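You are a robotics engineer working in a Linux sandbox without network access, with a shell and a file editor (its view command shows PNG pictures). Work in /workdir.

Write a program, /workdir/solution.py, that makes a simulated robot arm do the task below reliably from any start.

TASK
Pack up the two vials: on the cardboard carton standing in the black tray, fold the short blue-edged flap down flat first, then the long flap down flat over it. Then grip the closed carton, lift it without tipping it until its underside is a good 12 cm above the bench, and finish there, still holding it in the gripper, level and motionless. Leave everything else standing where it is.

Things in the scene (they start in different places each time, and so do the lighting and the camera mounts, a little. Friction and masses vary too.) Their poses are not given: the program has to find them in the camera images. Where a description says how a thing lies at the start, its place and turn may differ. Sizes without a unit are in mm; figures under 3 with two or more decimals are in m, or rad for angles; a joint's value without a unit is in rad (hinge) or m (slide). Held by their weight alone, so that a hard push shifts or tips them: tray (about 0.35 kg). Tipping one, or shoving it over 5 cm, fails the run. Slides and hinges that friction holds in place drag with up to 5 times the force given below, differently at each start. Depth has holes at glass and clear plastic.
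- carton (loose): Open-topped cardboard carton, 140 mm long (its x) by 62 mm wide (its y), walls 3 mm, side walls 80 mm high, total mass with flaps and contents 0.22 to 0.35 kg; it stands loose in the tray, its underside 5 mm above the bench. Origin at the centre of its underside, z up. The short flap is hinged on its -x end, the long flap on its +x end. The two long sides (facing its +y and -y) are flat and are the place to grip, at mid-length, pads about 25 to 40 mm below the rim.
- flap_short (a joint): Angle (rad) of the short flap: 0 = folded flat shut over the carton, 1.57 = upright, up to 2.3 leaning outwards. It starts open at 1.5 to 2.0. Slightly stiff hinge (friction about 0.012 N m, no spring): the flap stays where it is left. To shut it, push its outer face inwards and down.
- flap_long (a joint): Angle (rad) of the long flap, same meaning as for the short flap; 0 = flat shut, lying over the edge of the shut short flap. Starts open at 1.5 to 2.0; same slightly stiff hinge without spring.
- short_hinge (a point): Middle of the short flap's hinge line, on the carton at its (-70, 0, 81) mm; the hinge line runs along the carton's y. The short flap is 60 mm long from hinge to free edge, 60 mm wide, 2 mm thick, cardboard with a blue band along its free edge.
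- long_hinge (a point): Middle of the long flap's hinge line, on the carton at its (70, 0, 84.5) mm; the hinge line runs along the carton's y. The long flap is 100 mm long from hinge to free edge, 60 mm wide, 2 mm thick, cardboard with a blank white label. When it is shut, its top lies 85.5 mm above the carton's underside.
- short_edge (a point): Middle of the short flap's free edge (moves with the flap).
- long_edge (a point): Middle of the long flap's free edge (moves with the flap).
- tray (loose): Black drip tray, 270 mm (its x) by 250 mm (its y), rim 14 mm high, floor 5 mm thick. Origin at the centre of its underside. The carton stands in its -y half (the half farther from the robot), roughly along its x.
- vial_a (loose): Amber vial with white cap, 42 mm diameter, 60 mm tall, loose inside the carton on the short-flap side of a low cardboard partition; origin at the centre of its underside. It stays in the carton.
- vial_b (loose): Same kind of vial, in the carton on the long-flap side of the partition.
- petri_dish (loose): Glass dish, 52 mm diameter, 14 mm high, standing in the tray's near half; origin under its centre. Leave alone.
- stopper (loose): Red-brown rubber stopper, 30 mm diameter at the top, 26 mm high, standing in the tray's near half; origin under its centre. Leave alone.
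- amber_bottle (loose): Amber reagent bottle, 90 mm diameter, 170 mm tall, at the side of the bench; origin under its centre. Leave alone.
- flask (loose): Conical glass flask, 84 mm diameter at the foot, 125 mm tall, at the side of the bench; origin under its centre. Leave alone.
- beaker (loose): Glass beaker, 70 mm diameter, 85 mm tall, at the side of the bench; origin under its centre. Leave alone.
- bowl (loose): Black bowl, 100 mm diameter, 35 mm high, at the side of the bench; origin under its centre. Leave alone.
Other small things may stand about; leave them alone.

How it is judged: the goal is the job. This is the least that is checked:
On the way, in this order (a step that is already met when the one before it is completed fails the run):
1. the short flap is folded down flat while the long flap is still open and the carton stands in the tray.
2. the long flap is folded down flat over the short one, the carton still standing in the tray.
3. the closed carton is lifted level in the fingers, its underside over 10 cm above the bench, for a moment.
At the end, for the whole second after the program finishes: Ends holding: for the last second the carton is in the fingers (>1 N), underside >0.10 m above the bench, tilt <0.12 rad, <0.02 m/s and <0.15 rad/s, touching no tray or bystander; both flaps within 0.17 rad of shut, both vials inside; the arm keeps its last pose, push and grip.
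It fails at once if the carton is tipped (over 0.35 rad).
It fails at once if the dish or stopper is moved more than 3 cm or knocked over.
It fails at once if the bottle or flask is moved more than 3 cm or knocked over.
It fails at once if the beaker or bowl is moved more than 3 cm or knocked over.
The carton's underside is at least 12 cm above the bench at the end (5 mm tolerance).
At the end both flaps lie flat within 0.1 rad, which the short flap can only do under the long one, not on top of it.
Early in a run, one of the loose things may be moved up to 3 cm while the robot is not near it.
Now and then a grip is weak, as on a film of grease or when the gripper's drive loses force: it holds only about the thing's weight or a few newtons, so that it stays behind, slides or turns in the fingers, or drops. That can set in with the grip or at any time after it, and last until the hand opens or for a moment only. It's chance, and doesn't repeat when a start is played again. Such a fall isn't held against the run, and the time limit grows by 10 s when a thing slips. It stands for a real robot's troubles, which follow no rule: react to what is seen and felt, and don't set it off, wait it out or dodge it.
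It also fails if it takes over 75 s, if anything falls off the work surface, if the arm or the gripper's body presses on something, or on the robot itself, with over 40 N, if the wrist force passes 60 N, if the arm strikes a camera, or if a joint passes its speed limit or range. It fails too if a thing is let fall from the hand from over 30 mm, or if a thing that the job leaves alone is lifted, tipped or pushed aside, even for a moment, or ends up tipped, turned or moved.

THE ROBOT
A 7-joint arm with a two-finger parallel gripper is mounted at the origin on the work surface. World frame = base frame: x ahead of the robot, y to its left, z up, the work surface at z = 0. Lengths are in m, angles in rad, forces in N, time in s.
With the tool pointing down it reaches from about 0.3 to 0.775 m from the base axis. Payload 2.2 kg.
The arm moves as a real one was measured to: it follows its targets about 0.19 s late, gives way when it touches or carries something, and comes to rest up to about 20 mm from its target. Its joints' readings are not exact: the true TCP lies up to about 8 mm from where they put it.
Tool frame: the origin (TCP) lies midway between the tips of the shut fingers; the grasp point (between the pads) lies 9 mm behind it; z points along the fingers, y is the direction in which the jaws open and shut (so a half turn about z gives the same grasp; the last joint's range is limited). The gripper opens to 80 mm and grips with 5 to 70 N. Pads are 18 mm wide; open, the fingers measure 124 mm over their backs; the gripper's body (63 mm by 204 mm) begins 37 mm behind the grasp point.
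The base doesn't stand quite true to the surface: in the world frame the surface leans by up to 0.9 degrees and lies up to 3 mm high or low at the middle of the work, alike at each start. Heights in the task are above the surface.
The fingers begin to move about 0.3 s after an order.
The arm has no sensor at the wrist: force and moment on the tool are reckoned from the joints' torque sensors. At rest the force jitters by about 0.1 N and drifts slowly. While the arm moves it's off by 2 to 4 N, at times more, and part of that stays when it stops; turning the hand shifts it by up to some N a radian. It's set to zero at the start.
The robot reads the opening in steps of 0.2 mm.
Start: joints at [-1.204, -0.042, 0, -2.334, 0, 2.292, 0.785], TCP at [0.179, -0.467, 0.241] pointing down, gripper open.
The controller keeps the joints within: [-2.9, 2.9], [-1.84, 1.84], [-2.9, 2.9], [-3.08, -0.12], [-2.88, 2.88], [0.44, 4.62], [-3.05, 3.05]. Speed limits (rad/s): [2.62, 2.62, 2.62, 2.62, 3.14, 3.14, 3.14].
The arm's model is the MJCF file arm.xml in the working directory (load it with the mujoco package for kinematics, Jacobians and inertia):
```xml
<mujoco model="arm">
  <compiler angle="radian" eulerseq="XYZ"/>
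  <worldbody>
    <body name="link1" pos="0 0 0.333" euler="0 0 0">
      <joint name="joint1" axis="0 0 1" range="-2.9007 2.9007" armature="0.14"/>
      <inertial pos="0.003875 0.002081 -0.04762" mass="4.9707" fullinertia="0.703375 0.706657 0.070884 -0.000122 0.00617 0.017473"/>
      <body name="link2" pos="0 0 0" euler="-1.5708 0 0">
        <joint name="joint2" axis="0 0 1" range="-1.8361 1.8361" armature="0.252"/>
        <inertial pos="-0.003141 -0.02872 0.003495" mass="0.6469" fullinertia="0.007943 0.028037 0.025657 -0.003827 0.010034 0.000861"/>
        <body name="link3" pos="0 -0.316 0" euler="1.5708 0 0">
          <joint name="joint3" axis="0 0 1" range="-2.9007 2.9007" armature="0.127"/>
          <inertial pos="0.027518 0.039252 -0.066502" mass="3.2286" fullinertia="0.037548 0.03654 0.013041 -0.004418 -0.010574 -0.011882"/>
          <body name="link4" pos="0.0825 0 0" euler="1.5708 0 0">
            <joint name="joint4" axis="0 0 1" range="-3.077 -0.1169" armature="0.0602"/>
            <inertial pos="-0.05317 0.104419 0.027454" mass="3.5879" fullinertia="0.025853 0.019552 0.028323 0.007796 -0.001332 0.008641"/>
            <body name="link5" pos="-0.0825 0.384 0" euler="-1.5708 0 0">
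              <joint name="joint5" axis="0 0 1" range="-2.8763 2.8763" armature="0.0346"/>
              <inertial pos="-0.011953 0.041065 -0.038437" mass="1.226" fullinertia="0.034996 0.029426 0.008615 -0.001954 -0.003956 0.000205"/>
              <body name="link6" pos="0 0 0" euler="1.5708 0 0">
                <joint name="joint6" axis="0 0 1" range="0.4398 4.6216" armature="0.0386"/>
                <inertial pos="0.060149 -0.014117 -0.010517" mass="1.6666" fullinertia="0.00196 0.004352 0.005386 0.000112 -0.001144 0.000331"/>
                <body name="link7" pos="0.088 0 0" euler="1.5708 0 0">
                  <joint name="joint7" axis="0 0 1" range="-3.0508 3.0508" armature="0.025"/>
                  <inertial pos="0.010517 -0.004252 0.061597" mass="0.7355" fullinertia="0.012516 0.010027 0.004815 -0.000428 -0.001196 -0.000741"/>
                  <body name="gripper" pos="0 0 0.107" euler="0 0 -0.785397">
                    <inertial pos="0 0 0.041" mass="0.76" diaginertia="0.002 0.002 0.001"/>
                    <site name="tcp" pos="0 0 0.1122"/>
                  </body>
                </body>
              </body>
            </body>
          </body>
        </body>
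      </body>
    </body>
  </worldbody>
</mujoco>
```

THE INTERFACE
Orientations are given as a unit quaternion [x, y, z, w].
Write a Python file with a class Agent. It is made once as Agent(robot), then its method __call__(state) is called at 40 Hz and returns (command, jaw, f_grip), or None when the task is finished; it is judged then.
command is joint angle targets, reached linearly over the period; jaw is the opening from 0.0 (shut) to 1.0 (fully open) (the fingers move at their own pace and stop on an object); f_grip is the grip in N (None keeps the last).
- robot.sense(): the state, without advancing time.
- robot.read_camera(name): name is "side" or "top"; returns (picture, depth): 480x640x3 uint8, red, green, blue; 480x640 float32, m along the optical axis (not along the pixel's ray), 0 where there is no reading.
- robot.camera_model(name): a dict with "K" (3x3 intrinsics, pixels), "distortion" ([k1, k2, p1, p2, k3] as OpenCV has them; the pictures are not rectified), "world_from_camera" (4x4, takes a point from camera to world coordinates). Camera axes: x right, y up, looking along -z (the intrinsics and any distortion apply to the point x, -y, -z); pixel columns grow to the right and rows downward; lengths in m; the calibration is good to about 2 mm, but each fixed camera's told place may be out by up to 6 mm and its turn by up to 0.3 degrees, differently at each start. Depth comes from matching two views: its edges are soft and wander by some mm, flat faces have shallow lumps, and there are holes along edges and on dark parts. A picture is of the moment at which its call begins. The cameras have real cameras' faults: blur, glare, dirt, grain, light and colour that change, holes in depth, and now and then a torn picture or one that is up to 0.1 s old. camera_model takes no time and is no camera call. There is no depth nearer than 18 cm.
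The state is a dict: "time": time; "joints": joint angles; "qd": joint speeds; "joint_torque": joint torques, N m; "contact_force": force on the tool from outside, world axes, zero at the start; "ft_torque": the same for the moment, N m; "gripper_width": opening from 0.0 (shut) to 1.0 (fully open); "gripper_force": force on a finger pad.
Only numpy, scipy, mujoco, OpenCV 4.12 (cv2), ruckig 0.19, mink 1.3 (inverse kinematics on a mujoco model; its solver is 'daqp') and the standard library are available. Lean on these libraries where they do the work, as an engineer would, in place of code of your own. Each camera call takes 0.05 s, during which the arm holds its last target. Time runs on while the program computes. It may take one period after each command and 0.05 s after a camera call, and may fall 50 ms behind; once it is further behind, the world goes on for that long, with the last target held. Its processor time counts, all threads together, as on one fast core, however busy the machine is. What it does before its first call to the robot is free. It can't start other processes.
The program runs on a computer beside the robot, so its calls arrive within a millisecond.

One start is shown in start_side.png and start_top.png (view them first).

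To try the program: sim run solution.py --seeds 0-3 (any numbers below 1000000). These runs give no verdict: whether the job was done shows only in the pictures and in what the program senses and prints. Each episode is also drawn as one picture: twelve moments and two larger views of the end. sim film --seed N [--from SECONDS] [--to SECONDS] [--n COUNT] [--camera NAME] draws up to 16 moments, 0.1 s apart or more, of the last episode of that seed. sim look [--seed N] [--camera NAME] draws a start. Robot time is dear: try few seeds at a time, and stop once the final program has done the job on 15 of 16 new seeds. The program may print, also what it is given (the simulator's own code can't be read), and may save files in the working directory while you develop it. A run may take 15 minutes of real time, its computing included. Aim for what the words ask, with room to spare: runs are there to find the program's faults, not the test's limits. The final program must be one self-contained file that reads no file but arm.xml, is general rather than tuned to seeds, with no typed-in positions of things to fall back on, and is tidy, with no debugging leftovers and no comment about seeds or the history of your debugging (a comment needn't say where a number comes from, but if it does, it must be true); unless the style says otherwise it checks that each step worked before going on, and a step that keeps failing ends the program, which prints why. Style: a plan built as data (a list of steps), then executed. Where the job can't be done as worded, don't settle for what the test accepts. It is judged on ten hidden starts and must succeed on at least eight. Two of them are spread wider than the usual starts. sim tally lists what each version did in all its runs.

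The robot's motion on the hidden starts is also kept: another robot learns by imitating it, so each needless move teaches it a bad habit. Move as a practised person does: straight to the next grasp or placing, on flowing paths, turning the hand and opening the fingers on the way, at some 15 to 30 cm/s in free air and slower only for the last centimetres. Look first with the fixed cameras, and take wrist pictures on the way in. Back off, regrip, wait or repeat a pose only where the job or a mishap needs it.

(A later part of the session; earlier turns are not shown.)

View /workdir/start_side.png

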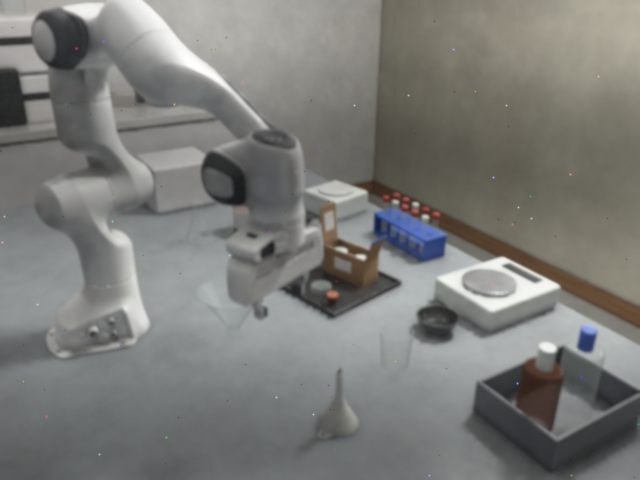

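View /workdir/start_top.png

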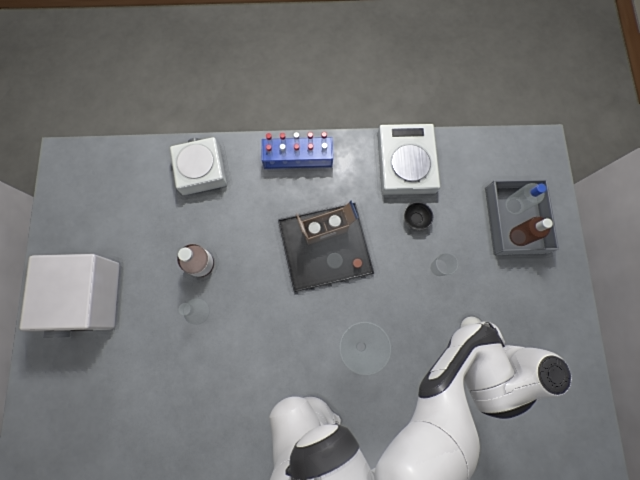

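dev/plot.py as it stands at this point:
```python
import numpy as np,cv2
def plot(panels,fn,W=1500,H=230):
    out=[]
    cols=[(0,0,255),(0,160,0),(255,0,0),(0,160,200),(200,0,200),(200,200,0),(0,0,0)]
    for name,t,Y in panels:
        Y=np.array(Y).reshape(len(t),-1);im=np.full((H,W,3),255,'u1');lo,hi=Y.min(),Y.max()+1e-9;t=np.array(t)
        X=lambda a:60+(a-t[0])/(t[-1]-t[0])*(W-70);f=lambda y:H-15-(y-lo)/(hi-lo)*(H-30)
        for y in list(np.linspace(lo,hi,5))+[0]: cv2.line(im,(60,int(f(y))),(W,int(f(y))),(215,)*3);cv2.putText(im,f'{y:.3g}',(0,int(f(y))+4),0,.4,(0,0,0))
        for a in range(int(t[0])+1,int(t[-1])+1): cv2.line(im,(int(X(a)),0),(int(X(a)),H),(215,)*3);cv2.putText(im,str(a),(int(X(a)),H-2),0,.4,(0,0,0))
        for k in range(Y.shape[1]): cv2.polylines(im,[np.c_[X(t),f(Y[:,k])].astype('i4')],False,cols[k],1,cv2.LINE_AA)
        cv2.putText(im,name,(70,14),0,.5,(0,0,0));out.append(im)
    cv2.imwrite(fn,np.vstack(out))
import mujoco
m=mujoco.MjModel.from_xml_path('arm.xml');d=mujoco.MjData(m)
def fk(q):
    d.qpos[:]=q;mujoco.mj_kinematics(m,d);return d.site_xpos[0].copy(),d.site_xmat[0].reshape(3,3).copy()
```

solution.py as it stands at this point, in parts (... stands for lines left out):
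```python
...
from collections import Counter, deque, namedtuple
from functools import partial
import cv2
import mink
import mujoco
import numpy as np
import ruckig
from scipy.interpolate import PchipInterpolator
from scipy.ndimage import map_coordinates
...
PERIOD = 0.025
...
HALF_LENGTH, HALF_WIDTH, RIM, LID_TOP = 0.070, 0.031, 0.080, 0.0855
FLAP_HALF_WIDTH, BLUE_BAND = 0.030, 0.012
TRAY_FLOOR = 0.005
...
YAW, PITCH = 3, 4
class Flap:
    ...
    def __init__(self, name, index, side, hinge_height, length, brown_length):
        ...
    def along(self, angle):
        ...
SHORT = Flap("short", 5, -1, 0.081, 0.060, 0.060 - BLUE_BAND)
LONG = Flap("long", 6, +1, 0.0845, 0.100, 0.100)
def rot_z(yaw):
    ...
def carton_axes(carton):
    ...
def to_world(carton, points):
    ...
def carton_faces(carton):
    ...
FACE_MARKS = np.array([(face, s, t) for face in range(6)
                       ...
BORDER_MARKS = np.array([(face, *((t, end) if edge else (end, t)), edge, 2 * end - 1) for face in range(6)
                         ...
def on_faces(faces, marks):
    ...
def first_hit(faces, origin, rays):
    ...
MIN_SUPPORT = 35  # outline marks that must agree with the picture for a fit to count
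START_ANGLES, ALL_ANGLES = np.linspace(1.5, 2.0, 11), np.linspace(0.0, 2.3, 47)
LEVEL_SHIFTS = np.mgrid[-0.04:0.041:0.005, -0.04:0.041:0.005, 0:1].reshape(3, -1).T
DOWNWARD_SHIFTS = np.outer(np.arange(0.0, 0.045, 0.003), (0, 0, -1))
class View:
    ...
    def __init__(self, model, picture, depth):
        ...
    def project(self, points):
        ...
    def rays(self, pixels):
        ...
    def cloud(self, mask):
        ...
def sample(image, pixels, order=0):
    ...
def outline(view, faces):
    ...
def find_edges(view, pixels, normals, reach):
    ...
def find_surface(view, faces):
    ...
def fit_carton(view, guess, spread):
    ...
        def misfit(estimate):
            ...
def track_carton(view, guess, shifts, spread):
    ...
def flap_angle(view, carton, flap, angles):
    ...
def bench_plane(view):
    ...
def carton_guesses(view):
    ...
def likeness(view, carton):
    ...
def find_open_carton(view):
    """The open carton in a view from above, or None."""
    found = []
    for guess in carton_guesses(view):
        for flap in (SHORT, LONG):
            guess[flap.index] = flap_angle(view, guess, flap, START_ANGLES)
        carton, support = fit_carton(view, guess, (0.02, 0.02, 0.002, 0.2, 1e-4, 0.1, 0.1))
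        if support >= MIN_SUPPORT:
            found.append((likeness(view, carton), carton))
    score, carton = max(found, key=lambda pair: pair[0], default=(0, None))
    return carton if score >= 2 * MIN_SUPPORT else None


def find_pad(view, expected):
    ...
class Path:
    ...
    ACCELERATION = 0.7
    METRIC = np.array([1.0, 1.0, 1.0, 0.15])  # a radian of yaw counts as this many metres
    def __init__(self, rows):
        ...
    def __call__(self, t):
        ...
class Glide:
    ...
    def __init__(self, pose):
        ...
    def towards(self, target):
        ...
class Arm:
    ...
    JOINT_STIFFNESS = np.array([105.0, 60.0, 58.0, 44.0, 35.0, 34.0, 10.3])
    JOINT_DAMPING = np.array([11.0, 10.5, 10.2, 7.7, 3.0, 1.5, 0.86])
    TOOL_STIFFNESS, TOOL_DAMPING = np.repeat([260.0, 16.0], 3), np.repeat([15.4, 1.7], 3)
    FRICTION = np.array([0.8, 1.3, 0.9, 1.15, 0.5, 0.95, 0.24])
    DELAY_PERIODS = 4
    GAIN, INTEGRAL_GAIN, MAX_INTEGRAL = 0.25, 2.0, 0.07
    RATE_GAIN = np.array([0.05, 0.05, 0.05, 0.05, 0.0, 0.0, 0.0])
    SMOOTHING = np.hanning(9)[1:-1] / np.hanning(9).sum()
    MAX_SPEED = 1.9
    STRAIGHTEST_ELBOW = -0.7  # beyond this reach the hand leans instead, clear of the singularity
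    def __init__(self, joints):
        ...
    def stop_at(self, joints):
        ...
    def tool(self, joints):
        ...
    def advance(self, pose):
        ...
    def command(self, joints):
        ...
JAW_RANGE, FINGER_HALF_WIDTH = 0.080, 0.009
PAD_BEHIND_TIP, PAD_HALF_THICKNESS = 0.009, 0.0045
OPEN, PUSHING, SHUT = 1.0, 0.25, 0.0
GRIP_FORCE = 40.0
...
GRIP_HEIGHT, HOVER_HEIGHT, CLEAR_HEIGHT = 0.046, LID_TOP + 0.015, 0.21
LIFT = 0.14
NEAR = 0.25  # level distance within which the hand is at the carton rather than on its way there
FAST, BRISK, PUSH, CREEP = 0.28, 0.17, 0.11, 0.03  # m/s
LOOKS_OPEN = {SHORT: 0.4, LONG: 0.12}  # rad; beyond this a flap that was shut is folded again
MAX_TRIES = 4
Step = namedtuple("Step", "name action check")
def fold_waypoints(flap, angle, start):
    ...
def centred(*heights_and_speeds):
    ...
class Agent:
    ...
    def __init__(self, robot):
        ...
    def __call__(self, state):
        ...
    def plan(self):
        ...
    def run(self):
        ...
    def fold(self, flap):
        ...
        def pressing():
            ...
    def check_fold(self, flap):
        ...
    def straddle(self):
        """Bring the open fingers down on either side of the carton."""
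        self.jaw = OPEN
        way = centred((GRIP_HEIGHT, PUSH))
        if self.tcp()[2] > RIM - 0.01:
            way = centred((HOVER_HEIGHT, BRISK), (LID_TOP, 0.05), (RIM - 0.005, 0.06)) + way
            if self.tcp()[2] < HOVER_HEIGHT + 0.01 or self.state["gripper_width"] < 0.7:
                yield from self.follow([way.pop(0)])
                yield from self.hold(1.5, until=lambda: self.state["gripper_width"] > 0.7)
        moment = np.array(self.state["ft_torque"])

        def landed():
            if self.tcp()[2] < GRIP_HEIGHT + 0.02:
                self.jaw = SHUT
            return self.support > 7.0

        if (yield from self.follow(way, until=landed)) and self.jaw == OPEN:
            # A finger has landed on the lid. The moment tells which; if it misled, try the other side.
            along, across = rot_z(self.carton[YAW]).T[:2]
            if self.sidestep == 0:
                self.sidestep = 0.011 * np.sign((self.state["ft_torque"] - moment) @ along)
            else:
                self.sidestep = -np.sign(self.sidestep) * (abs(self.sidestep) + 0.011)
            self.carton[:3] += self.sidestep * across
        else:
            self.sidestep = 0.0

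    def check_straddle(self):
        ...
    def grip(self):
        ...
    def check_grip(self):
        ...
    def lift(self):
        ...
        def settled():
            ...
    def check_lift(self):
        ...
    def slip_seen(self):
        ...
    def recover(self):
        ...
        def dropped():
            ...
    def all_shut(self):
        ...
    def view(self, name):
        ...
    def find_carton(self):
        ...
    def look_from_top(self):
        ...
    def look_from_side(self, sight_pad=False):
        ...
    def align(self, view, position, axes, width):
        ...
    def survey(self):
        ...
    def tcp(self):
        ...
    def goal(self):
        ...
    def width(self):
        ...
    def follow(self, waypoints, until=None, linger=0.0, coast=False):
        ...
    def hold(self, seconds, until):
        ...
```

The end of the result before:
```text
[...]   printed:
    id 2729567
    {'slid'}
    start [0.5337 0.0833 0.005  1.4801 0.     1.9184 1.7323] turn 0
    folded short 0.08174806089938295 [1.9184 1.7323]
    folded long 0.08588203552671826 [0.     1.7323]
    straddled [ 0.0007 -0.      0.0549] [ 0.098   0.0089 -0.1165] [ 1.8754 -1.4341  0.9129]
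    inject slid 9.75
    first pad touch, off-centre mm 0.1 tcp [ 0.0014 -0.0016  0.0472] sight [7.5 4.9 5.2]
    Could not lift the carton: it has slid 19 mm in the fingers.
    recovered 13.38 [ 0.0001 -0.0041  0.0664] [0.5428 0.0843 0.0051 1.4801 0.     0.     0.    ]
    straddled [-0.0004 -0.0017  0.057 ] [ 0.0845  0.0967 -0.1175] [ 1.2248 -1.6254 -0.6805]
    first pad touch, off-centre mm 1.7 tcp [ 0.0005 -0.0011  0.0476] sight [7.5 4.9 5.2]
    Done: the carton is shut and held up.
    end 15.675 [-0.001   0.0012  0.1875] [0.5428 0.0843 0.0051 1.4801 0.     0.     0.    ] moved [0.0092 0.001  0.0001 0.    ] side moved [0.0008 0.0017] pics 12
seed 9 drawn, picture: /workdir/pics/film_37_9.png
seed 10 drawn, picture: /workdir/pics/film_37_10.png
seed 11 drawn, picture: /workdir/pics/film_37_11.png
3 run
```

```bash
cd /workdir; sed -i 's/if (yield from self.follow(way, until=landed)) and/if (yield from self.follow(way, until=landed, linger=0.1)) and/' solution.py; sed -n '/- the job/,$p' solution.py; awk 'length>120' solution.py; wc -l solution.py
```

```text
# ------------------------------------------------------------------------------------- the job

JAW_RANGE, FINGER_HALF_WIDTH = 0.080, 0.009
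PAD_BEHIND_TIP, PAD_HALF_THICKNESS = 0.009, 0.0045
OPEN, PUSHING, SHUT = 1.0, 0.25, 0.0
GRIP_FORCE = 40.0

# Heights of the fingertips above the carton's underside, and the lift.
GRIP_HEIGHT, HOVER_HEIGHT, CLEAR_HEIGHT = 0.046, LID_TOP + 0.015, 0.21
LIFT = 0.14
NEAR = 0.25  # level distance within which the hand is at the carton rather than on its way there

FAST, BRISK, PUSH, CREEP = 0.28, 0.17, 0.11, 0.03  # m/s
LOOKS_OPEN = {SHORT: 0.4, LONG: 0.12}  # rad; beyond this a flap that was shut is folded again
MAX_TRIES = 4

Step = namedtuple("Step", "name action check")


def fold_waypoints(flap, angle, start):
    """Fingertip waypoints (x, y, z, speed) in the carton's frame that take a flap from this angle to flat.

    The finger's leading corner goes round the hinge on a shrinking radius, so that its drag on the
    flap holds the carton down instead of tipping it, and ends by creeping down below the shut flap.
    """
    mirror = np.array([flap.side, 1.0, 1.0, 1.0])  # worked out with x towards the flap's end
    start = start * mirror[:3]
    hinge, tip = flap.hinge[2], flap.hinge[2] + flap.length
    upright = HALF_LENGTH + FINGER_HALF_WIDTH
    outside = upright - flap.length * min(np.cos(angle), 0.0)
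    radius = flap.length * np.sin(max(angle, np.pi / 2)) - 0.015
    way, arc = [], [(1.57, 0.98), (1.25, 0.94), (0.95, 0.90), (0.65, 0.88), (0.35, 0.88)]
    if angle < 0.6:
        arc = arc[2:]
    else:
        entry = np.array([outside + 0.028, 0.0])
        if np.linalg.norm(start[:2]) > NEAR:
            bearing = (start[:2] - entry) / np.linalg.norm(start[:2] - entry) + (0.5, 0.0)
            way += [(*(entry + 0.09 * bearing / np.linalg.norm(bearing)), CLEAR_HEIGHT - 0.01, FAST)]
        else:
            if start[2] < tip - 0.05:
                way += [(start[0] + 0.04, 0.0, tip - 0.01, FAST)]
            way += [(0.06, 0.0, tip + 0.025, FAST), (outside + 0.008, 0.0, tip + 0.02, BRISK)]
        way += [(*entry, hinge + radius + 0.012, BRISK), (outside + 0.008, 0.0, hinge + radius + 0.001, PUSH)]
    way += [(upright - share * radius * np.cos(turn), 0.0, hinge + share * radius * np.sin(turn), PUSH)
            for turn, share in arc]
    way += [(upright - arc[-1][1] * radius, 0.0, hinge + height, CREEP) for height in (0.007, -0.016)]
    return np.array(way) * mirror


def centred(*heights_and_speeds):
    """Waypoints on the vertical through the carton's centre."""
    return [(0.0, 0.0, z, speed) for z, speed in heights_and_speeds]


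class Agent:
    """Actions are generators that yield once per control period."""

    def __init__(self, robot):
        self.robot = robot
        self.state = robot.sense()
        self.arm = Arm(self.state["joints"])
        position, axes = self.arm.tool(self.state["joints"])
        self.pose = np.r_[position, np.arctan2(axes[1, 0], axes[0, 0])]  # the tool pose asked of the arm
        self.jaw = OPEN
        self.support = 0.0    # smoothed upward force on the tool
        self.carton = None    # the standing carton, in the coordinates of the arm's joint readings
        self.seen = None      # the same in the side camera's coordinates
        self.sightings = []   # level shifts from the former coordinates to the latter, seen on a finger pad
        self.turn = 0.0       # the tool's yaw relative to the carton's
        self.touch = None     # height in the carton's frame at which the last fold met resistance
        self.sidestep = 0.0   # the last shift across the carton after a finger landed on it
        self.grip_width = 0.0
        self.last_firm = 0.0  # time at which the pads last pressed firmly
        self.lost_sight = False
        self.program = self.run()

    def __call__(self, state):
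        self.state = state
        self.support += 0.4 * (state["contact_force"][2] - self.support)
        if state["gripper_force"] > 0.4 * GRIP_FORCE:
            self.last_firm = state["time"]
        try:
            next(self.program)
        except StopIteration:
            return None
        return self.arm.command(self.state["joints"]), self.jaw, GRIP_FORCE

    # The plan

    def plan(self):
        """The steps that are left. A check returns what is wrong, or None."""
        folds = [Step(f"fold the {flap.name} flap", partial(self.fold, flap), partial(self.check_fold, flap))
                 for flap in (SHORT, LONG) if self.carton[flap.index] > 0]
        return folds + [Step("reach round the carton", self.straddle, self.check_straddle),
                        Step("grip the carton", self.grip, self.check_grip),
                        Step("lift the carton", self.lift, self.check_lift)]

    def run(self):
        if not self.find_carton():
            print("Stopped: the top camera shows no open carton.")
            return
        steps, failures = self.plan(), Counter()
        while steps:
            step = steps.pop(0)
            yield from step.action()
            trouble = step.check()
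            if trouble is None:
                continue
            failures[step.name] += 1
            print(f"Could not {step.name}: {trouble}.")
            obstacle = yield from self.recover()
            if failures[step.name] == MAX_TRIES:
                obstacle = f"{MAX_TRIES} tries to {step.name} have failed"
            if obstacle:
                print(f"Stopped: {obstacle}.")
                return
            steps = self.plan()
        print("Done: the carton is shut and held up.")

    # Steps and their checks

    def fold(self, flap):
        self.jaw, self.touch = PUSHING, None
        if np.linalg.norm(self.tcp()[:2]) < NEAR:
            yield from self.hold(1.5, until=lambda: self.state["gripper_width"] < 0.5)
        way = fold_waypoints(flap, self.carton[flap.index], self.tcp())
        # The carton may be moved while the hand is on its way, so it is looked at again at these distances.
        looks = [(0.40, self.look_from_top), (0.33, self.look_from_side), (0.22, self.look_from_side)]
        if np.linalg.norm(self.tcp()[:2]) < NEAR:
            looks = []

        def pressing():
            tcp = self.tcp()
            if looks and np.linalg.norm(tcp) < looks[0][0]:
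                looks.pop(0)[1]()
            if abs(tcp[0] - way[-1][0]) < 0.012 and tcp[2] < flap.shut_top + 0.02:
                return self.support > 5.5 or self.state["gripper_force"] > 3.0
            return self.support > 15.0

        if (yield from self.follow(way, until=pressing, linger=0.3)):
            self.touch = self.tcp()[2]
            if flap is LONG:
                self.jaw = OPEN
            yield

    def check_fold(self, flap):
        if self.touch is None:
            return "the fingers came down without meeting it"
        # The first touch is only as sure as the arm's height; the second is measured from the first.
        excess = self.touch - flap.shut_top
        if not -0.011 < excess < (0.011 if flap is SHORT else 0.004):
            return f"the fingers stopped {1000 * excess:+.0f} mm from its shut height"
        self.carton[2] += excess
        self.carton[flap.index] = 0.0
        # With the fingers resting on the carton, see how they stand to it.
        for _ in range(1 if flap is SHORT else 2):
            self.look_from_side(sight_pad=True)
        return None

    def straddle(self):
        """Bring the open fingers down on either side of the carton."""
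        self.jaw = OPEN
        way = centred((GRIP_HEIGHT, PUSH))
        if self.tcp()[2] > RIM - 0.01:
            way = centred((HOVER_HEIGHT, BRISK), (LID_TOP, 0.05), (RIM - 0.005, 0.06)) + way
            if self.tcp()[2] < HOVER_HEIGHT + 0.01 or self.state["gripper_width"] < 0.7:
                yield from self.follow([way.pop(0)])
                yield from self.hold(1.5, until=lambda: self.state["gripper_width"] > 0.7)
        moment = np.array(self.state["ft_torque"])

        def landed():
            if self.tcp()[2] < GRIP_HEIGHT + 0.02:
                self.jaw = SHUT
            return self.support > 7.0

        if (yield from self.follow(way, until=landed, linger=0.1)) and self.jaw == OPEN:
            # A finger has landed on the lid. The moment tells which; if it misled, try the other side.
            along, across = rot_z(self.carton[YAW]).T[:2]
            if self.sidestep == 0:
                self.sidestep = 0.011 * np.sign((self.state["ft_torque"] - moment) @ along)
            else:
                self.sidestep = -np.sign(self.sidestep) * (abs(self.sidestep) + 0.011)
            self.carton[:3] += self.sidestep * across
        else:
            self.sidestep = 0.0

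    def check_straddle(self):
        return None if self.tcp()[2] < RIM - 0.015 else "a finger landed on the lid"

    def grip(self):
        self.jaw = SHUT
        yield from self.hold(1.2, until=lambda: self.state["gripper_force"] > 0.8 * GRIP_FORCE)
        self.grip_width = self.width()

    def check_grip(self):
        if abs(self.width() - 2 * HALF_WIDTH) > 0.004 or self.width() < self.grip_width - 0.001:
            return f"the fingers are {1000 * self.width():.1f} mm apart"
        if self.state["time"] - self.last_firm > 0.15:
            return f"the grip is only {self.state['gripper_force']:.0f} N"
        return None

    def lift(self):
        way = centred((GRIP_HEIGHT + LIFT, BRISK))
        if (yield from self.follow(way, until=self.check_grip, linger=0.25, coast=True)):
            return
        speeds = deque([np.inf], maxlen=5)

        def settled():
            speeds.append(np.abs(self.state["qd"]).max())
            return max(speeds) < 0.012 or self.check_grip()

        yield from self.hold(1.5, until=settled)

    def check_lift(self):
        trouble = self.check_grip() or self.slip_seen()
        return trouble or self.check_grip()

    def slip_seen(self):
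        """How the side camera shows the lifted carton to have slipped, or None."""
        trouble = None
        if self.seen is not None:
            expected = np.r_[self.seen[:2], self.seen[2] + self.tcp()[2] - GRIP_HEIGHT, self.carton[3:]]
            for _ in range(3):
                held = track_carton(self.view("side"), expected, DOWNWARD_SHIFTS,
                                    (0.004, 0.004, 0.01, 0.01, 0.1, 1e-3, 1e-3))
                if held is None:
                    continue
                if held[2] < expected[2] - 0.008:
                    trouble = f"it has slid {1000 * (expected[2] - held[2]):.0f} mm in the fingers"
                elif abs(held[PITCH]) > 0.07:
                    trouble = f"it has turned {held[PITCH]:.2f} rad in the fingers"
                else:
                    return None
            # Out of sight once may be a large slip; after a fresh grip too, it is the view that is poor.
            if trouble is None and not self.lost_sight:
                self.lost_sight, trouble = True, "it isn't seen where the hand should hold it"
        if trouble is None:
            print("The side camera doesn't show the lifted carton: the hold is checked by feel alone.")
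        return trouble

    def recover(self):
        """Set down what is held, let go and look again. Returns why the job can't go on, or None."""
        def dropped():
            return abs(self.width() - self.grip_width) > 0.001

        if self.jaw == SHUT and abs(self.width() - 2 * HALF_WIDTH) < 0.004 and not dropped():
            # Slowly for as far as the carton can have slid down in the fingers.
            way = centred((LID_TOP + 0.02, BRISK), (LID_TOP - 0.005, 0.05), (GRIP_HEIGHT - 0.003, CREEP))
            way = [point for point in way[:-1] if point[2] < self.goal()[2] - 0.005] + way[-1:]
            yield from self.follow(way, until=lambda: self.support > 4.0 or dropped(), linger=0.2)
        if self.jaw == SHUT:
            self.jaw = OPEN
            yield from self.hold(1.5, until=lambda: self.state["gripper_width"] > 0.97)
        if self.all_shut() and RIM - 0.01 < self.tcp()[2] < HOVER_HEIGHT:
            yield from self.follow([(*self.goal()[:2], HOVER_HEIGHT, BRISK)], linger=0.25)
        if not (self.all_shut() and self.survey() and self.all_shut()):
            yield from self.follow([(*self.goal()[:2], CLEAR_HEIGHT, BRISK)], linger=0.2)
            if not self.survey():
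                return "the carton is no longer seen standing in its place"
        if self.carton[SHORT.index] > 0 and self.carton[LONG.index] < 1.2:
            return "the long flap is in the short flap's way"
        return None

    def all_shut(self):
        return self.carton[SHORT.index] == 0 and self.carton[LONG.index] == 0

    # Looking

    def view(self, name):
        view = View(self.robot.camera_model(name), *self.robot.read_camera(name))
        self.state = self.robot.sense()
        return view

    def find_carton(self):
        for _ in range(5):
            self.carton = find_open_carton(self.view("top"))
            if self.carton is not None:
                break
        else:
            return False
        self.carton[2] = TRAY_FLOOR
        self.carton[5:] = np.clip(self.carton[5:], START_ANGLES[0], START_ANGLES[-1])
        # Of the ways round that keep the last joint well within its range, take the smallest turn.
        last_joint = np.pi / 4 + np.arctan2(self.carton[1], self.carton[0]) - self.carton[YAW]
        self.turn = min((turn for turn in np.pi * np.arange(-2, 3) if abs(last_joint - turn) < 2.6),
                        key=lambda turn: abs(self.carton[YAW] + turn - self.pose[3]))
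        return True

    def look_from_top(self):
        """Follow the carton if it has been moved since the start."""
        found = track_carton(self.view("top"), self.carton, LEVEL_SHIFTS, (0.02, 0.02, 0.005, 0.2, 1e-4, 0.05, 0.05))
        if found is not None and np.linalg.norm(found[:2] - self.carton[:2]) > 0.005:
            self.carton[[0, 1, YAW]] = found[[0, 1, YAW]]

    def look_from_side(self, sight_pad=False):
        """Follow the standing carton's movements. Returns the view if the carton is seen in it."""
        position, axes = self.arm.tool(self.state["joints"])
        width, view, first = self.width(), self.view("side"), self.seen is None
        guess = np.r_[(self.carton if first else self.seen)[:3], self.carton[3:]]
        flaps = [0.1 if self.carton[flap.index] > 0 else 1e-3 for flap in (SHORT, LONG)]
        seen = track_carton(view, guess, LEVEL_SHIFTS, (0.01, 0.01, 0.01 if first else 1e-4, 0.05, 1e-4, *flaps))
        if seen is None:
            return None
        # Between the two cameras a small difference is their error rather than a movement.
        moved, turned = seen[:2] - guess[:2], seen[YAW] - guess[YAW]
        if not first or np.linalg.norm(moved) > 0.022:
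            self.carton[:2] += moved
        self.carton[YAW] += turned - np.clip(turned, -0.06, 0.06)
        if self.carton[LONG.index] > 0:  # the fingers have to come down outside it, so err on the open side
            self.carton[LONG.index] = max(self.carton[LONG.index], min(seen[LONG.index], ALL_ANGLES[-1]))
        self.seen = seen
        if sight_pad:
            self.align(view, position, axes, width)
        return view

    def align(self, view, position, axes, width):
        """Correct the carton's place across the fingers from where the camera sees the far pad."""
        across = axes[:, 1] * np.sign((position - view.origin) @ axes[:, 1])
        pad = position + (width / 2 + PAD_HALF_THICKNESS) * across - PAD_BEHIND_TIP * axes[:, 2]
        shift = self.seen[:3] - self.carton[:3]
        sighted = find_pad(view, pad + shift)
        if sighted is not None:
            self.sightings.append(sighted - pad)
            self.carton[:2] += (shift @ across - np.median(np.array(self.sightings) @ across)) * across[:2]

    def survey(self):
        """Find the carton and its flaps' angles again after a mishap. Returns whether it is seen."""
        for _ in range(3):
            view = self.look_from_side()
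            if view:
                # With the fingers round the carton, the hand's body both hides the flaps and holds them down.
                for flap in (SHORT, LONG) if self.tcp()[2] > RIM - 0.01 else ():
                    angle = flap_angle(view, self.seen, flap, ALL_ANGLES)
                    if angle > LOOKS_OPEN[flap] or self.carton[flap.index] > 0:
                        self.carton[flap.index] = max(angle, 0.1)
                return True
        return False

    # Moving

    def tcp(self):
        """The fingertips in the standing carton's frame."""
        return (self.arm.tool(self.state["joints"])[0] - self.carton[:3]) @ rot_z(self.carton[YAW])

    def goal(self):
        """Where in that frame the fingertips were last sent."""
        return (self.pose[:3] - self.carton[:3]) @ rot_z(self.carton[YAW])

    def width(self):
        return self.state["gripper_width"] * JAW_RANGE

    def follow(self, waypoints, until=None, linger=0.0, coast=False):
        """Move through (x, y, z, speed) in the carton's frame, keeping up with news of the carton's place.

        Returns True as soon as until() holds, and then halts on the spot or coasts to a stop.
        """
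        start = (*self.goal(), self.pose[3] - self.carton[YAW], waypoints[0][3])
        path = Path([start] + [(x, y, z, self.turn, speed) for x, y, z, speed in waypoints])
        frame, t, clock = Glide(self.carton[:4]), 0.0, self.state["time"] - PERIOD
        while t < path.duration + linger:
            # More than one period has passed if a picture was taken.
            for _ in range(int(np.clip(round((self.state["time"] - clock) / PERIOD), 1, 4))):
                t += PERIOD
                origin, local = frame.towards(self.carton[:4]), path(t)
                self.pose = origin + np.r_[rot_z(origin[3]) @ local[:3], local[3]]
                self.arm.advance(self.pose)
            clock = self.state["time"]
            yield
            if until and until():
                if not coast:
                    self.arm.stop_at(self.state["joints"])
                    self.pose[:3] = self.arm.tool(self.state["joints"])[0]
                return True
        return False

    def hold(self, seconds, until):
        end = self.state["time"] + seconds
        while self.state["time"] < end and not until():
            self.arm.advance(self.pose)
            yield
824 solution.py
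```

```bash
cd /workdir; python - <<'E'
s=open('solution.py').read()
def rep(a,b):
    global s
    assert s.count(a)==1,a
    s=s.replace(a,b)
def between(a,b,new):
    global s
    i=s.index(a);j=s.index(b,i);s=s[:i]+new+s[j:]
between("        if (yield from self.follow(way, until=pressing","    def straddle",'''        if not (yield from self.follow(way, until=pressing, linger=0.3)):
            return
        # The first touch is only as sure as the arm's height; the second is measured from the first.
        self.touch = self.tcp()[2] - flap.shut_top
        if -0.011 < self.touch < (0.011 if flap is SHORT else 0.004):
            self.carton[2] += self.touch
            self.carton[flap.index] = 0.0
            if flap is LONG:
                self.jaw = OPEN
            yield
            # While the fingers still rest on the carton, see how they stand to it.
            for _ in range(1 if flap is SHORT else 2):
                self.look_from_side(sight_pad=True)

    def check_fold(self, flap):
        if self.touch is None:
            return "the fingers came down without meeting it"
        if self.carton[flap.index] > 0:
            return f"the fingers stopped {1000 * self.touch:+.0f} mm from its shut height"
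        return None

''')
rep("# height in the carton's frame at which the last fold met resistance","# how far above the flap's shut height the last fold met resistance")
between("    def grip(self)","        self.grip_width = self.width()",'''    def grip(self):
        self.jaw = SHUT
        widths = deque([np.inf], maxlen=6)

        def closed():
            widths.append(self.state["gripper_width"])
            return self.state["gripper_force"] > 0.8 * GRIP_FORCE or (widths[-1] < 0.95 and np.ptp(widths) < 0.006)

        yield from self.hold(1.5, until=closed)
''')
rep('''        if self.all_shut() and RIM - 0.01 < self.tcp()[2] < HOVER_HEIGHT:
''','''        if self.all_shut() and self.tcp()[2] < RIM - 0.01:
            # The carton stands between the fingers, its flaps kept down by the hand's body.
            self.look_from_side()
            return None
        if self.all_shut() and self.tcp()[2] < HOVER_HEIGHT:
''')
rep('''                # With the fingers round the carton, the hand's body both hides the flaps and holds them down.
                for flap in (SHORT, LONG) if self.tcp()[2] > RIM - 0.01 else ():''','''                for flap in (SHORT, LONG):''')
rep("        self.lost_sight = False\n","        self.lost_sight = False  # whether a lift has already ended with the carton out of sight\n")
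open('solution.py','w').write(s)
E
sim run solution.py --seeds 100-107
```

```text
seed 100: ran (12.37 s)
  peaks (forces smoothed over 0.04 s; joint_speed as a share of its limit): {'wrist_N': 8.31, 'joint_speed': 0.25}
  printed:
    Done: the carton is shut and held up.
seed 101: ran (11.92 s)
  peaks (forces smoothed over 0.04 s; joint_speed as a share of its limit): {'wrist_N': 7.73, 'joint_speed': 0.34}
  printed:
    Done: the carton is shut and held up.
seed 102: ran (12.5 s)
  peaks (forces smoothed over 0.04 s; joint_speed as a share of its limit): {'wrist_N': 8.05, 'joint_speed': 0.36}
  printed:
    Done: the carton is shut and held up.
seed 103: ran (12.57 s)
  peaks (forces smoothed over 0.04 s; joint_speed as a share of its limit): {'wrist_N': 8.15, 'joint_speed': 0.22}
  printed:
    Done: the carton is shut and held up.
seed 104: ran (12.8 s, 0.05 s of it while the program computed)
  peaks (forces smoothed over 0.04 s; joint_speed as a share of its limit): {'wrist_N': 8.08, 'joint_speed': 0.39}
  printed:
    Done: the carton is shut and held up.
seed 105: ran (12.5 s)
  peaks (forces smoothed over 0.04 s; joint_speed as a share of its limit): {'wrist_N': 8.03, 'joint_speed': 0.29}
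  printed:
    Done: the carton is shut and held up.
seed 106: ran (12.52 s)
  peaks (forces smoothed over 0.04 s; joint_speed as a share of its limit): {'wrist_N': 8.1, 'joint_speed': 0.34}
  printed:
    Done: the carton is shut and held up.
seed 107: ran (12.1 s)
  peaks (forces smoothed over 0.04 s; joint_speed as a share of its limit): {'wrist_N': 7.96, 'joint_speed': 0.27}
  printed:
    Done: the carton is shut and held up.
seed 100 drawn, picture: /workdir/pics/film_45_100.png
seed 101 drawn, picture: /workdir/pics/film_45_101.png
seed 102 drawn, picture: /workdir/pics/film_45_102.png
seed 103 drawn, picture: /workdir/pics/film_45_103.png
seed 104 drawn, picture: /workdir/pics/film_45_104.png
seed 105 drawn, picture: /workdir/pics/film_45_105.png
seed 106 drawn, picture: /workdir/pics/film_45_106.png
seed 107 drawn, picture: /workdir/pics/film_45_107.png
8 run
```

```bash
cd /workdir; sim run solution.py --seeds 108-115 | grep -v drawn; python - <<'E'
import cv2,glob,numpy as np
F=sorted(glob.glob('pics/film_*_1[01][0-9].png'),key=lambda f:f[-7:]);T=[]
for f in F:
    im=cv2.imread(f);c=im[675+80:675+330,600+215:600+465].astype('f4');c=cv2.resize(np.clip(c*120/np.median(c),0,255).astype('u1'),(480,480),interpolation=2);cv2.putText(c,f[-7:-4],(4,18),0,.6,(0,255,255),2);T.append(c)
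cv2.imwrite('dev/b.png',np.vstack([np.hstack(T[i:i+4]) for i in range(0,16,4)]))
E
```

View /workdir/dev/b.png

```text
seed 108: ran (12.1 s)
  peaks (forces smoothed over 0.04 s; joint_speed as a share of its limit): {'wrist_N': 8.18, 'joint_speed': 0.22}
  printed:
    Done: the carton is shut and held up.
seed 109: ran (12.9 s)
  peaks (forces smoothed over 0.04 s; joint_speed as a share of its limit): {'wrist_N': 8.22, 'joint_speed': 0.36}
  printed:
    Done: the carton is shut and held up.
seed 110: ran (12.62 s)
  peaks (forces smoothed over 0.04 s; joint_speed as a share of its limit): {'wrist_N': 7.76, 'joint_speed': 0.22}
  printed:
    Done: the carton is shut and held up.
seed 111: ran (11.8 s, 0.05 s of it while the program computed)
  peaks (forces smoothed over 0.04 s; joint_speed as a share of its limit): {'wrist_N': 7.82, 'joint_speed': 0.29}
  printed:
    Done: the carton is shut and held up.
seed 112: ran (12.5 s)
  peaks (forces smoothed over 0.04 s; joint_speed as a share of its limit): {'wrist_N': 7.16, 'joint_speed': 0.3}
  printed:
    Done: the carton is shut and held up.
seed 113: ran (11.95 s)
  peaks (forces smoothed over 0.04 s; joint_speed as a share of its limit): {'wrist_N': 9.28, 'joint_speed': 0.37}
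  printed:
    Done: the carton is shut and held up.
seed 114: ran (11.57 s)
  peaks (forces smoothed over 0.04 s; joint_speed as a share of its limit): {'wrist_N': 8.16, 'joint_speed': 0.36}
  printed:
    Done: the carton is shut and held up.
seed 115: ran (12.27 s)
  peaks (forces smoothed over 0.04 s; joint_speed as a share of its limit): {'wrist_N': 7.88, 'joint_speed': 0.24}
  printed:
    Done: the carton is shut and held up.
8 run
```

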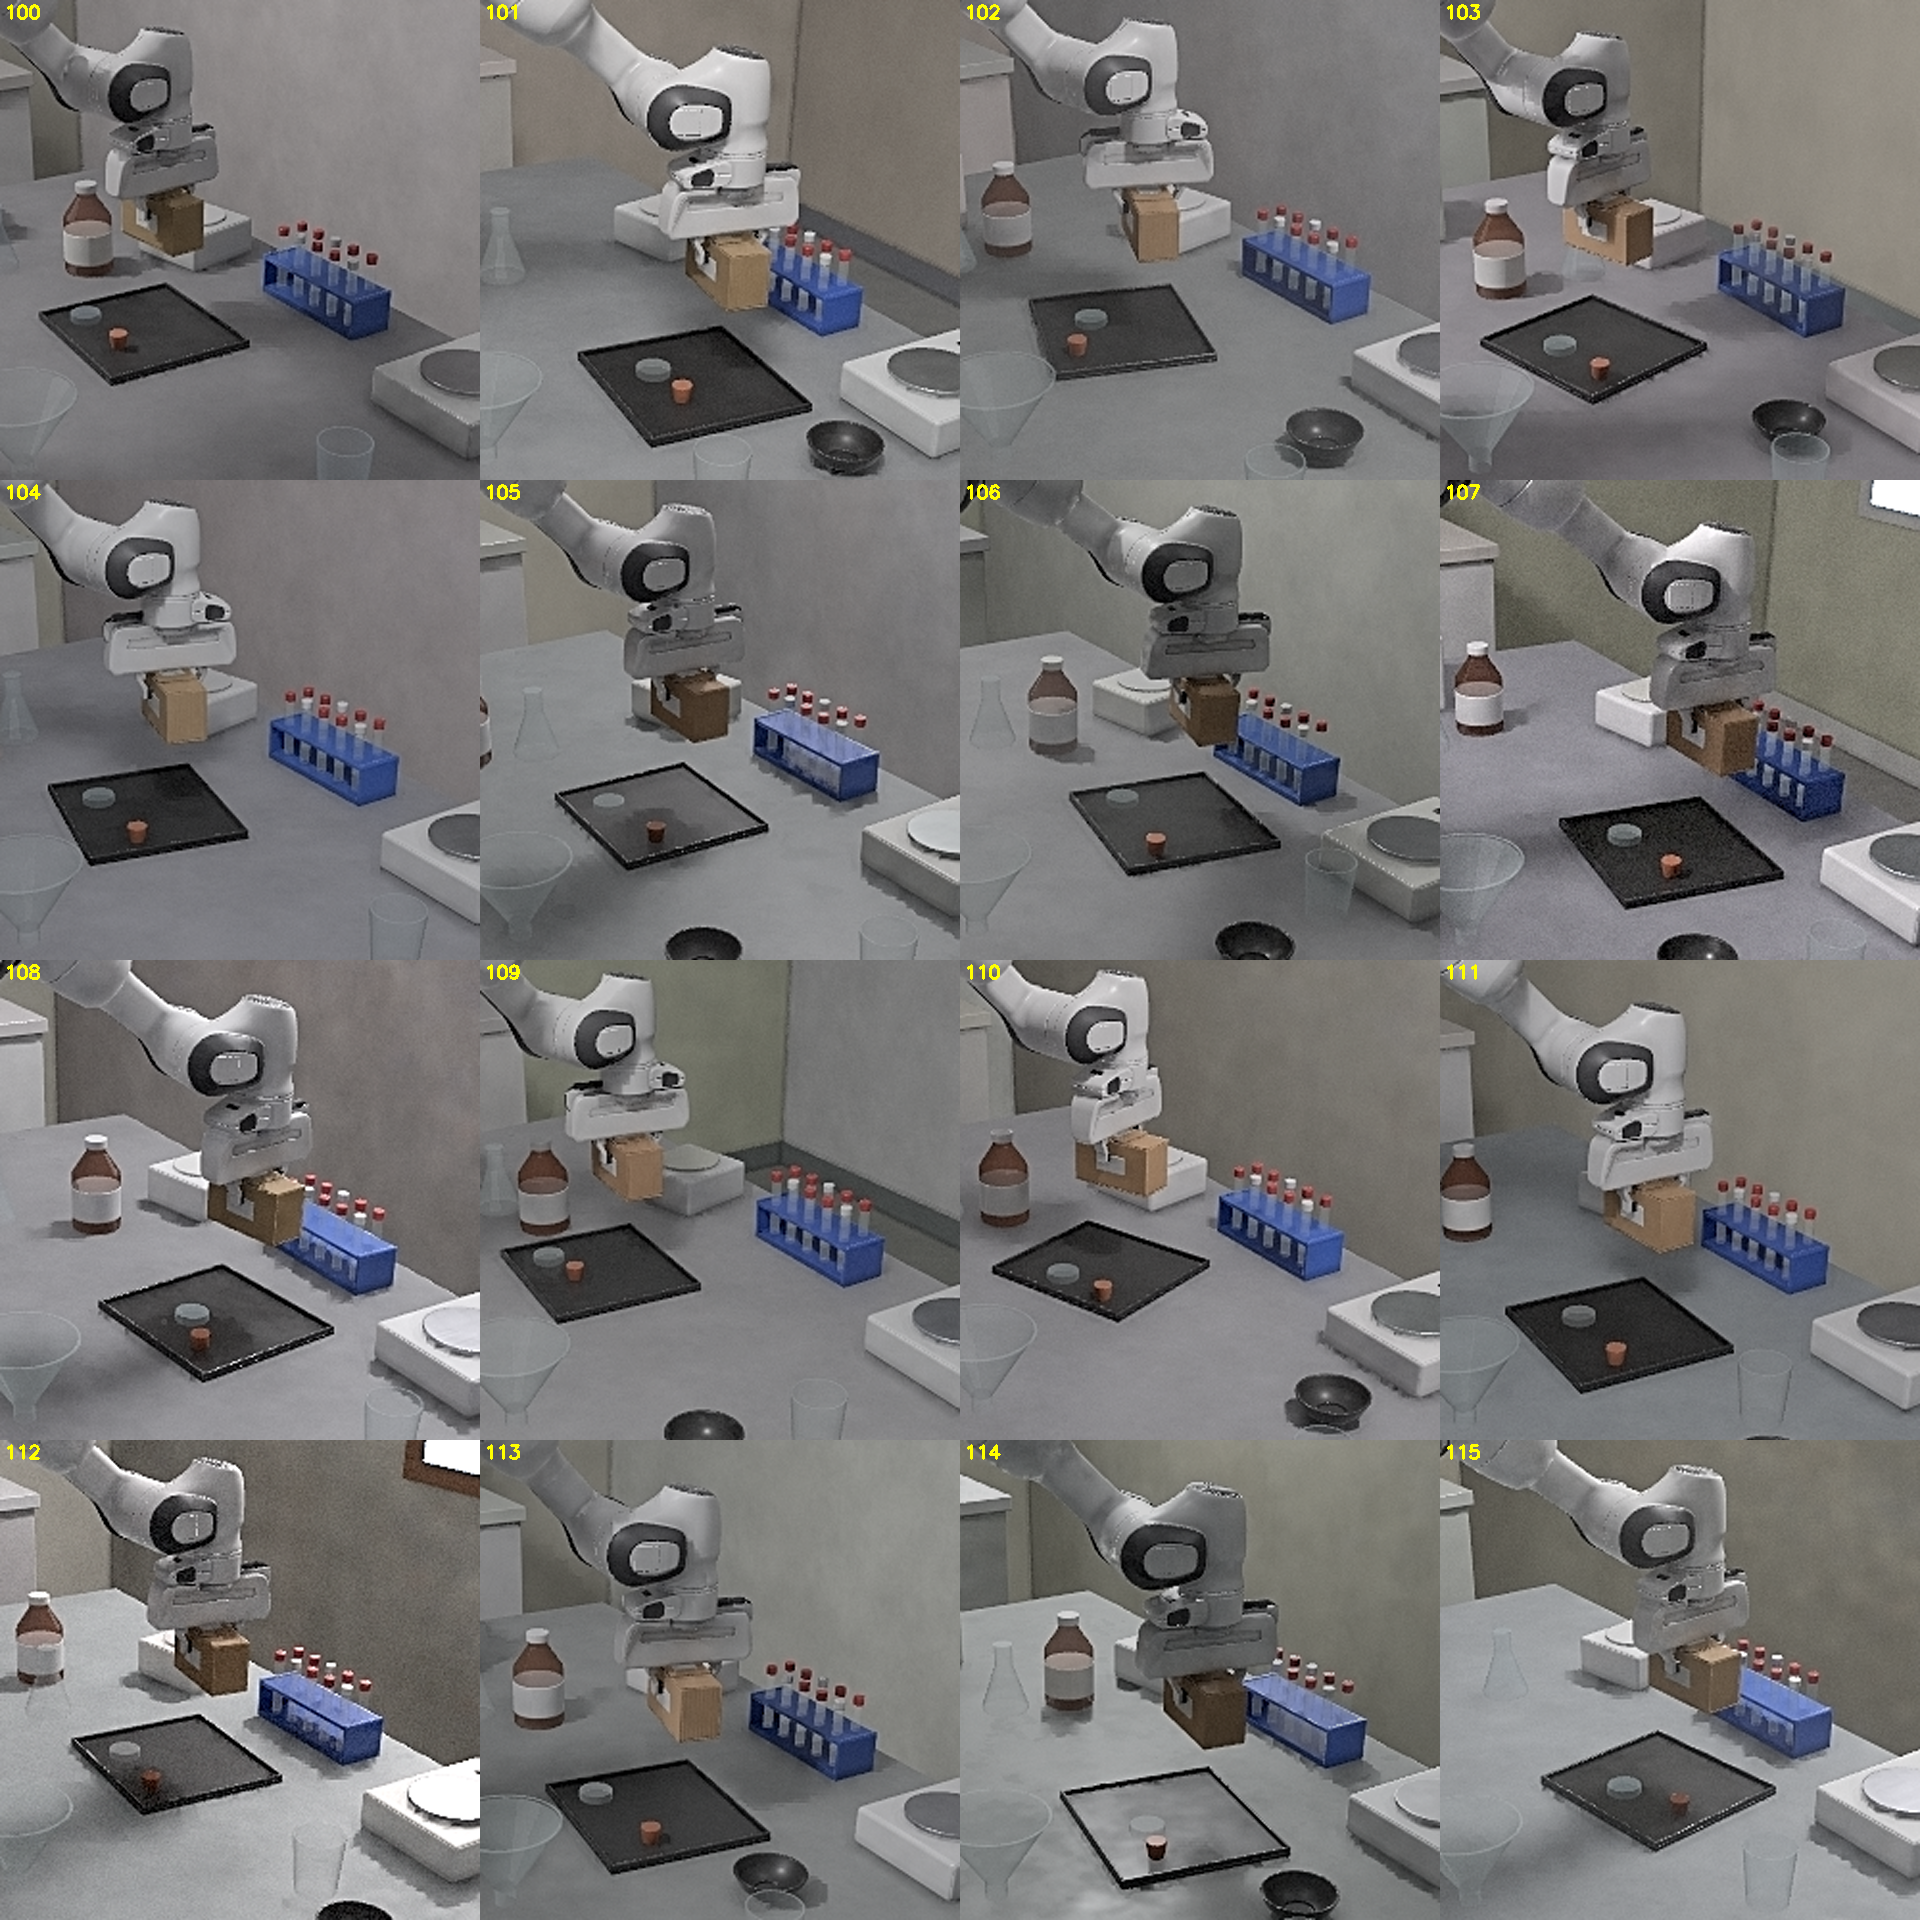

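```bash
cd /workdir; cat > dev/t15.py <<'E'
import sys;sys.path[:0]=['.','dev']
import solution as S,surr,numpy as np
from plot import fk
X=np.load('dev/surr.npy');q0=np.array([-1.204,-.042,0,-2.334,0,2.292,.785]);C=np.array([.63,0,.005,1.6,0,1.8,1.8])
def run(mode):
    a=surr.Arm(X,q0);st=dict(time=0,joints=q0.copy(),qd=np.zeros(7))
    class R:
        def sense(s): return st
    A=S.Agent(R());A.view=lambda n:None;S.find_open_carton=lambda v:C.copy();S.track_carton=lambda v,g,*k:g.copy();S.find_pad=lambda *k:None;S.flap_angle=lambda *k:0.
    T=[-1,0];U=[q0,q0];t=0;w=1;J=[1]*12;bad=True;weak=False;V=[];end=None;pp=fk(q0)[0]
    def F(p):
        l=(p-C[:3])@S.rot_z(C[3]);top=.0855 if l[0]>-.02 else .082
        return np.array([0,0,2e4*max(0,top-l[2])*(w<.5 and abs(l[0])<.07)])
    a.F=F
    while end is None or t<end+1:
        z=a.d.site_xpos[0][2]-.005
        if mode=='atgrip' and bad and w<.8 and J[0]==0: weak=True
        if mode in('inlift','drop') and bad and J[0]==0 and z>.12: weak=True
        if weak and w>.9: weak=bad=False
        gone=weak and mode=='drop';lo=.765 if J[0]==0 and not gone else 0
        w=max(lo,w+np.clip(J[0]-w,-.03,.03))
        st=dict(time=t,joints=a.d.qpos.copy(),qd=a.d.qvel.copy(),contact_force=a.f.copy(),ft_torque=np.zeros(3),gripper_width=w,gripper_force=(3 if weak else 40)*(w==.765))
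        if end is None:
            o=A(st)
            if o is None:end=t
            else:u,j=o[:2]
        else: V.append(np.linalg.norm(a.d.site_xpos[0]-pp)*40)
        pp=a.d.site_xpos[0].copy();J=J[1:]+[j];T.append(t+.025);U.append(u)
        for i in range(5): a.step(np.array([np.interp(t-a.delay,T[-8:],z) for z in np.array(U[-8:]).T]));t+=.005
    print(mode,'t %.1f z %.3f vmax after end %.4f'%(end,z,max(V)))
for m in('none','atgrip','inlift','drop'): run(m)
E
OMP_NUM_THREADS=1 python dev/t15.py; sim film --seed 110 --from 3.2 --to 10.5 --n 16; sim tally | tail -15; grep -nE "seed|open\(|pickle" solution.py; rm -rf __pycache__
```

```text
picture: /workdir/pics/part_0_110.png
version 1, dev/probe.py: 12 runs, on seeds 0-11; peak wrist force 0 N, highest fall 0 mm, largest shift of a thing to be left alone 0 mm
version 2, dev/sysid.py: 1 runs, on seeds 1; peak wrist force 1 N, highest fall 0 mm, largest shift of a thing to be left alone 0 mm
version 3, dev/run.py: 3 runs, on seeds 0-2; peak wrist force 9 N, highest fall 0 mm, largest shift of a thing to be left alone 1 mm
version 4, dev/run.py: 6 runs, on seeds 3-8; peak wrist force 10 N, highest fall 0 mm, largest shift of a thing to be left alone 1 mm
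version 5, dev/run.py: 8 runs, on seeds 9-16; peak wrist force 10 N, highest fall 0 mm, largest shift of a thing to be left alone 1 mm
version 6, dev/run.py: 4 runs, on seeds 9-12; peak wrist force 21 N, highest fall 0 mm, largest shift of a thing to be left alone 3 mm
version 7, dev/run.py: 3 runs, on seeds 9-11; peak wrist force 10 N, highest fall 2 mm, largest shift of a thing to be left alone 2 mm
version 8, solution.py as it stands: 16 runs, on seeds 100-115; peak wrist force 9 N, highest fall 0 mm, largest shift of a thing to be left alone 1 mm
Traceback (most recent call last):
  File "/workdir/dev/t15.py", line 31, in <module>
    for m in('none','atgrip','inlift','drop'): run(m)
                                               ~~~^^^
  File "/workdir/dev/t15.py", line 24, in run
    o=A(st)
  File "/workdir/solution.py", line 527, in __call__
    next(self.program)
    ~~~~^^^^^^^^^^^^^^
  File "/workdir/solution.py", line 549, in run
    yield from step.action()
  File "/workdir/solution.py", line 596, in fold
    self.look_from_side(sight_pad=True)
    ~~~~~~~~~~~~~~~~~~~^^^^^^^^^^^^^^^^
  File "/workdir/solution.py", line 768, in look_from_side
    self.align(view, position, axes, width)
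    ~~~~~~~~~~^^^^^^^^^^^^^^^^^^^^^^^^^^^^^
  File "/workdir/solution.py", line 773, in align
    across = axes[:, 1] * np.sign((position - view.origin) @ axes[:, 1])
                                              ^^^^^^^^^^^
AttributeError: 'NoneType' object has no attribute 'origin'
```

```bash
cd /workdir; sed -i 's/A.view=lambda n:None/A.view=lambda n:type("V",(),dict(origin=np.array([-.24,-1.27,.75])))/' dev/t15.py; OMP_NUM_THREADS=1 python dev/t15.py; rm -rf __pycache__
```

View /workdir/pics/part_0_110.png

```text
Done: the carton is shut and held up.
none t 10.8 z 0.185 vmax after end 0.0009
Could not grip the carton: the grip is only 3 N.
Done: the carton is shut and held up.
atgrip t 12.2 z 0.186 vmax after end 0.0011
Could not lift the carton: the grip is only 3 N.
Done: the carton is shut and held up.
inlift t 14.6 z 0.186 vmax after end 0.0011
Could not lift the carton: the fingers are 58.8 mm apart.
Done: the carton is shut and held up.
drop t 13.9 z 0.185 vmax after end 0.0009
```

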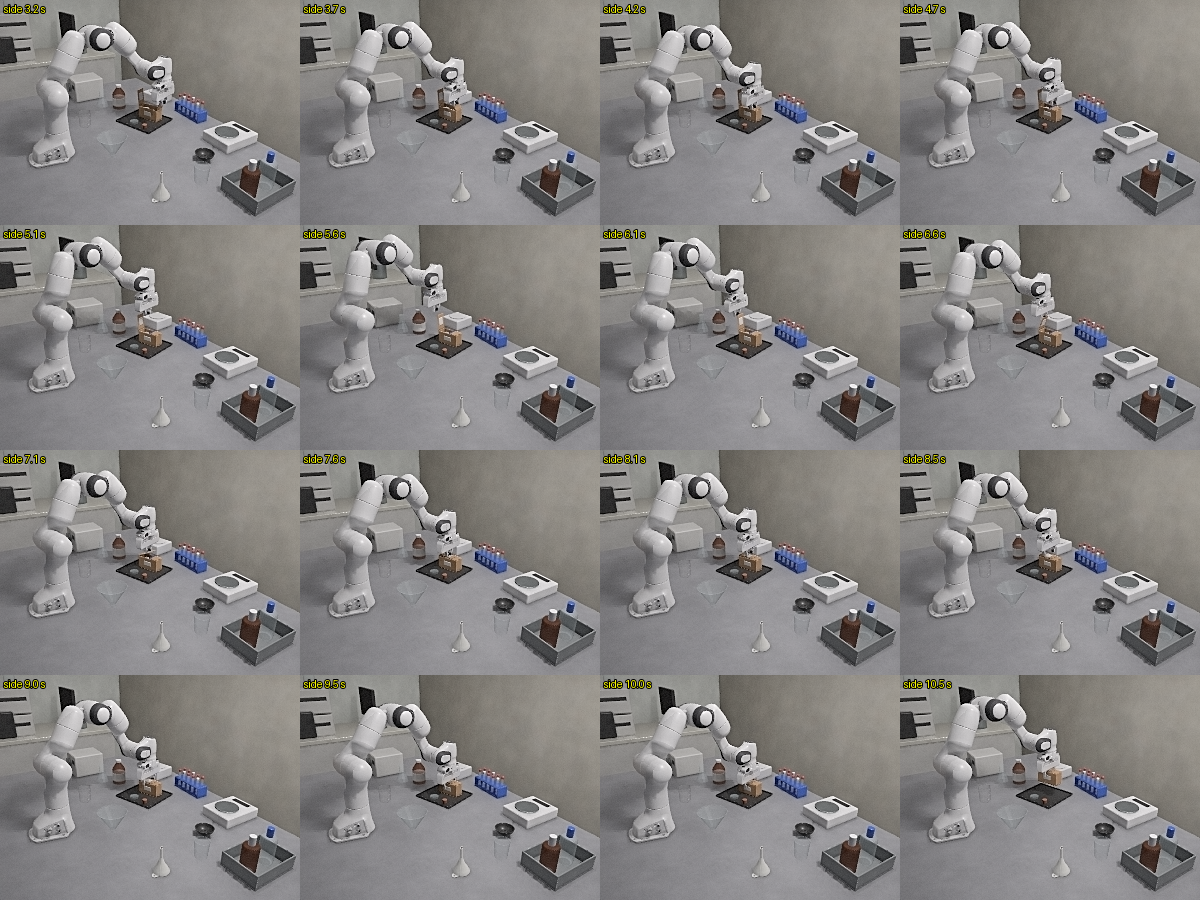

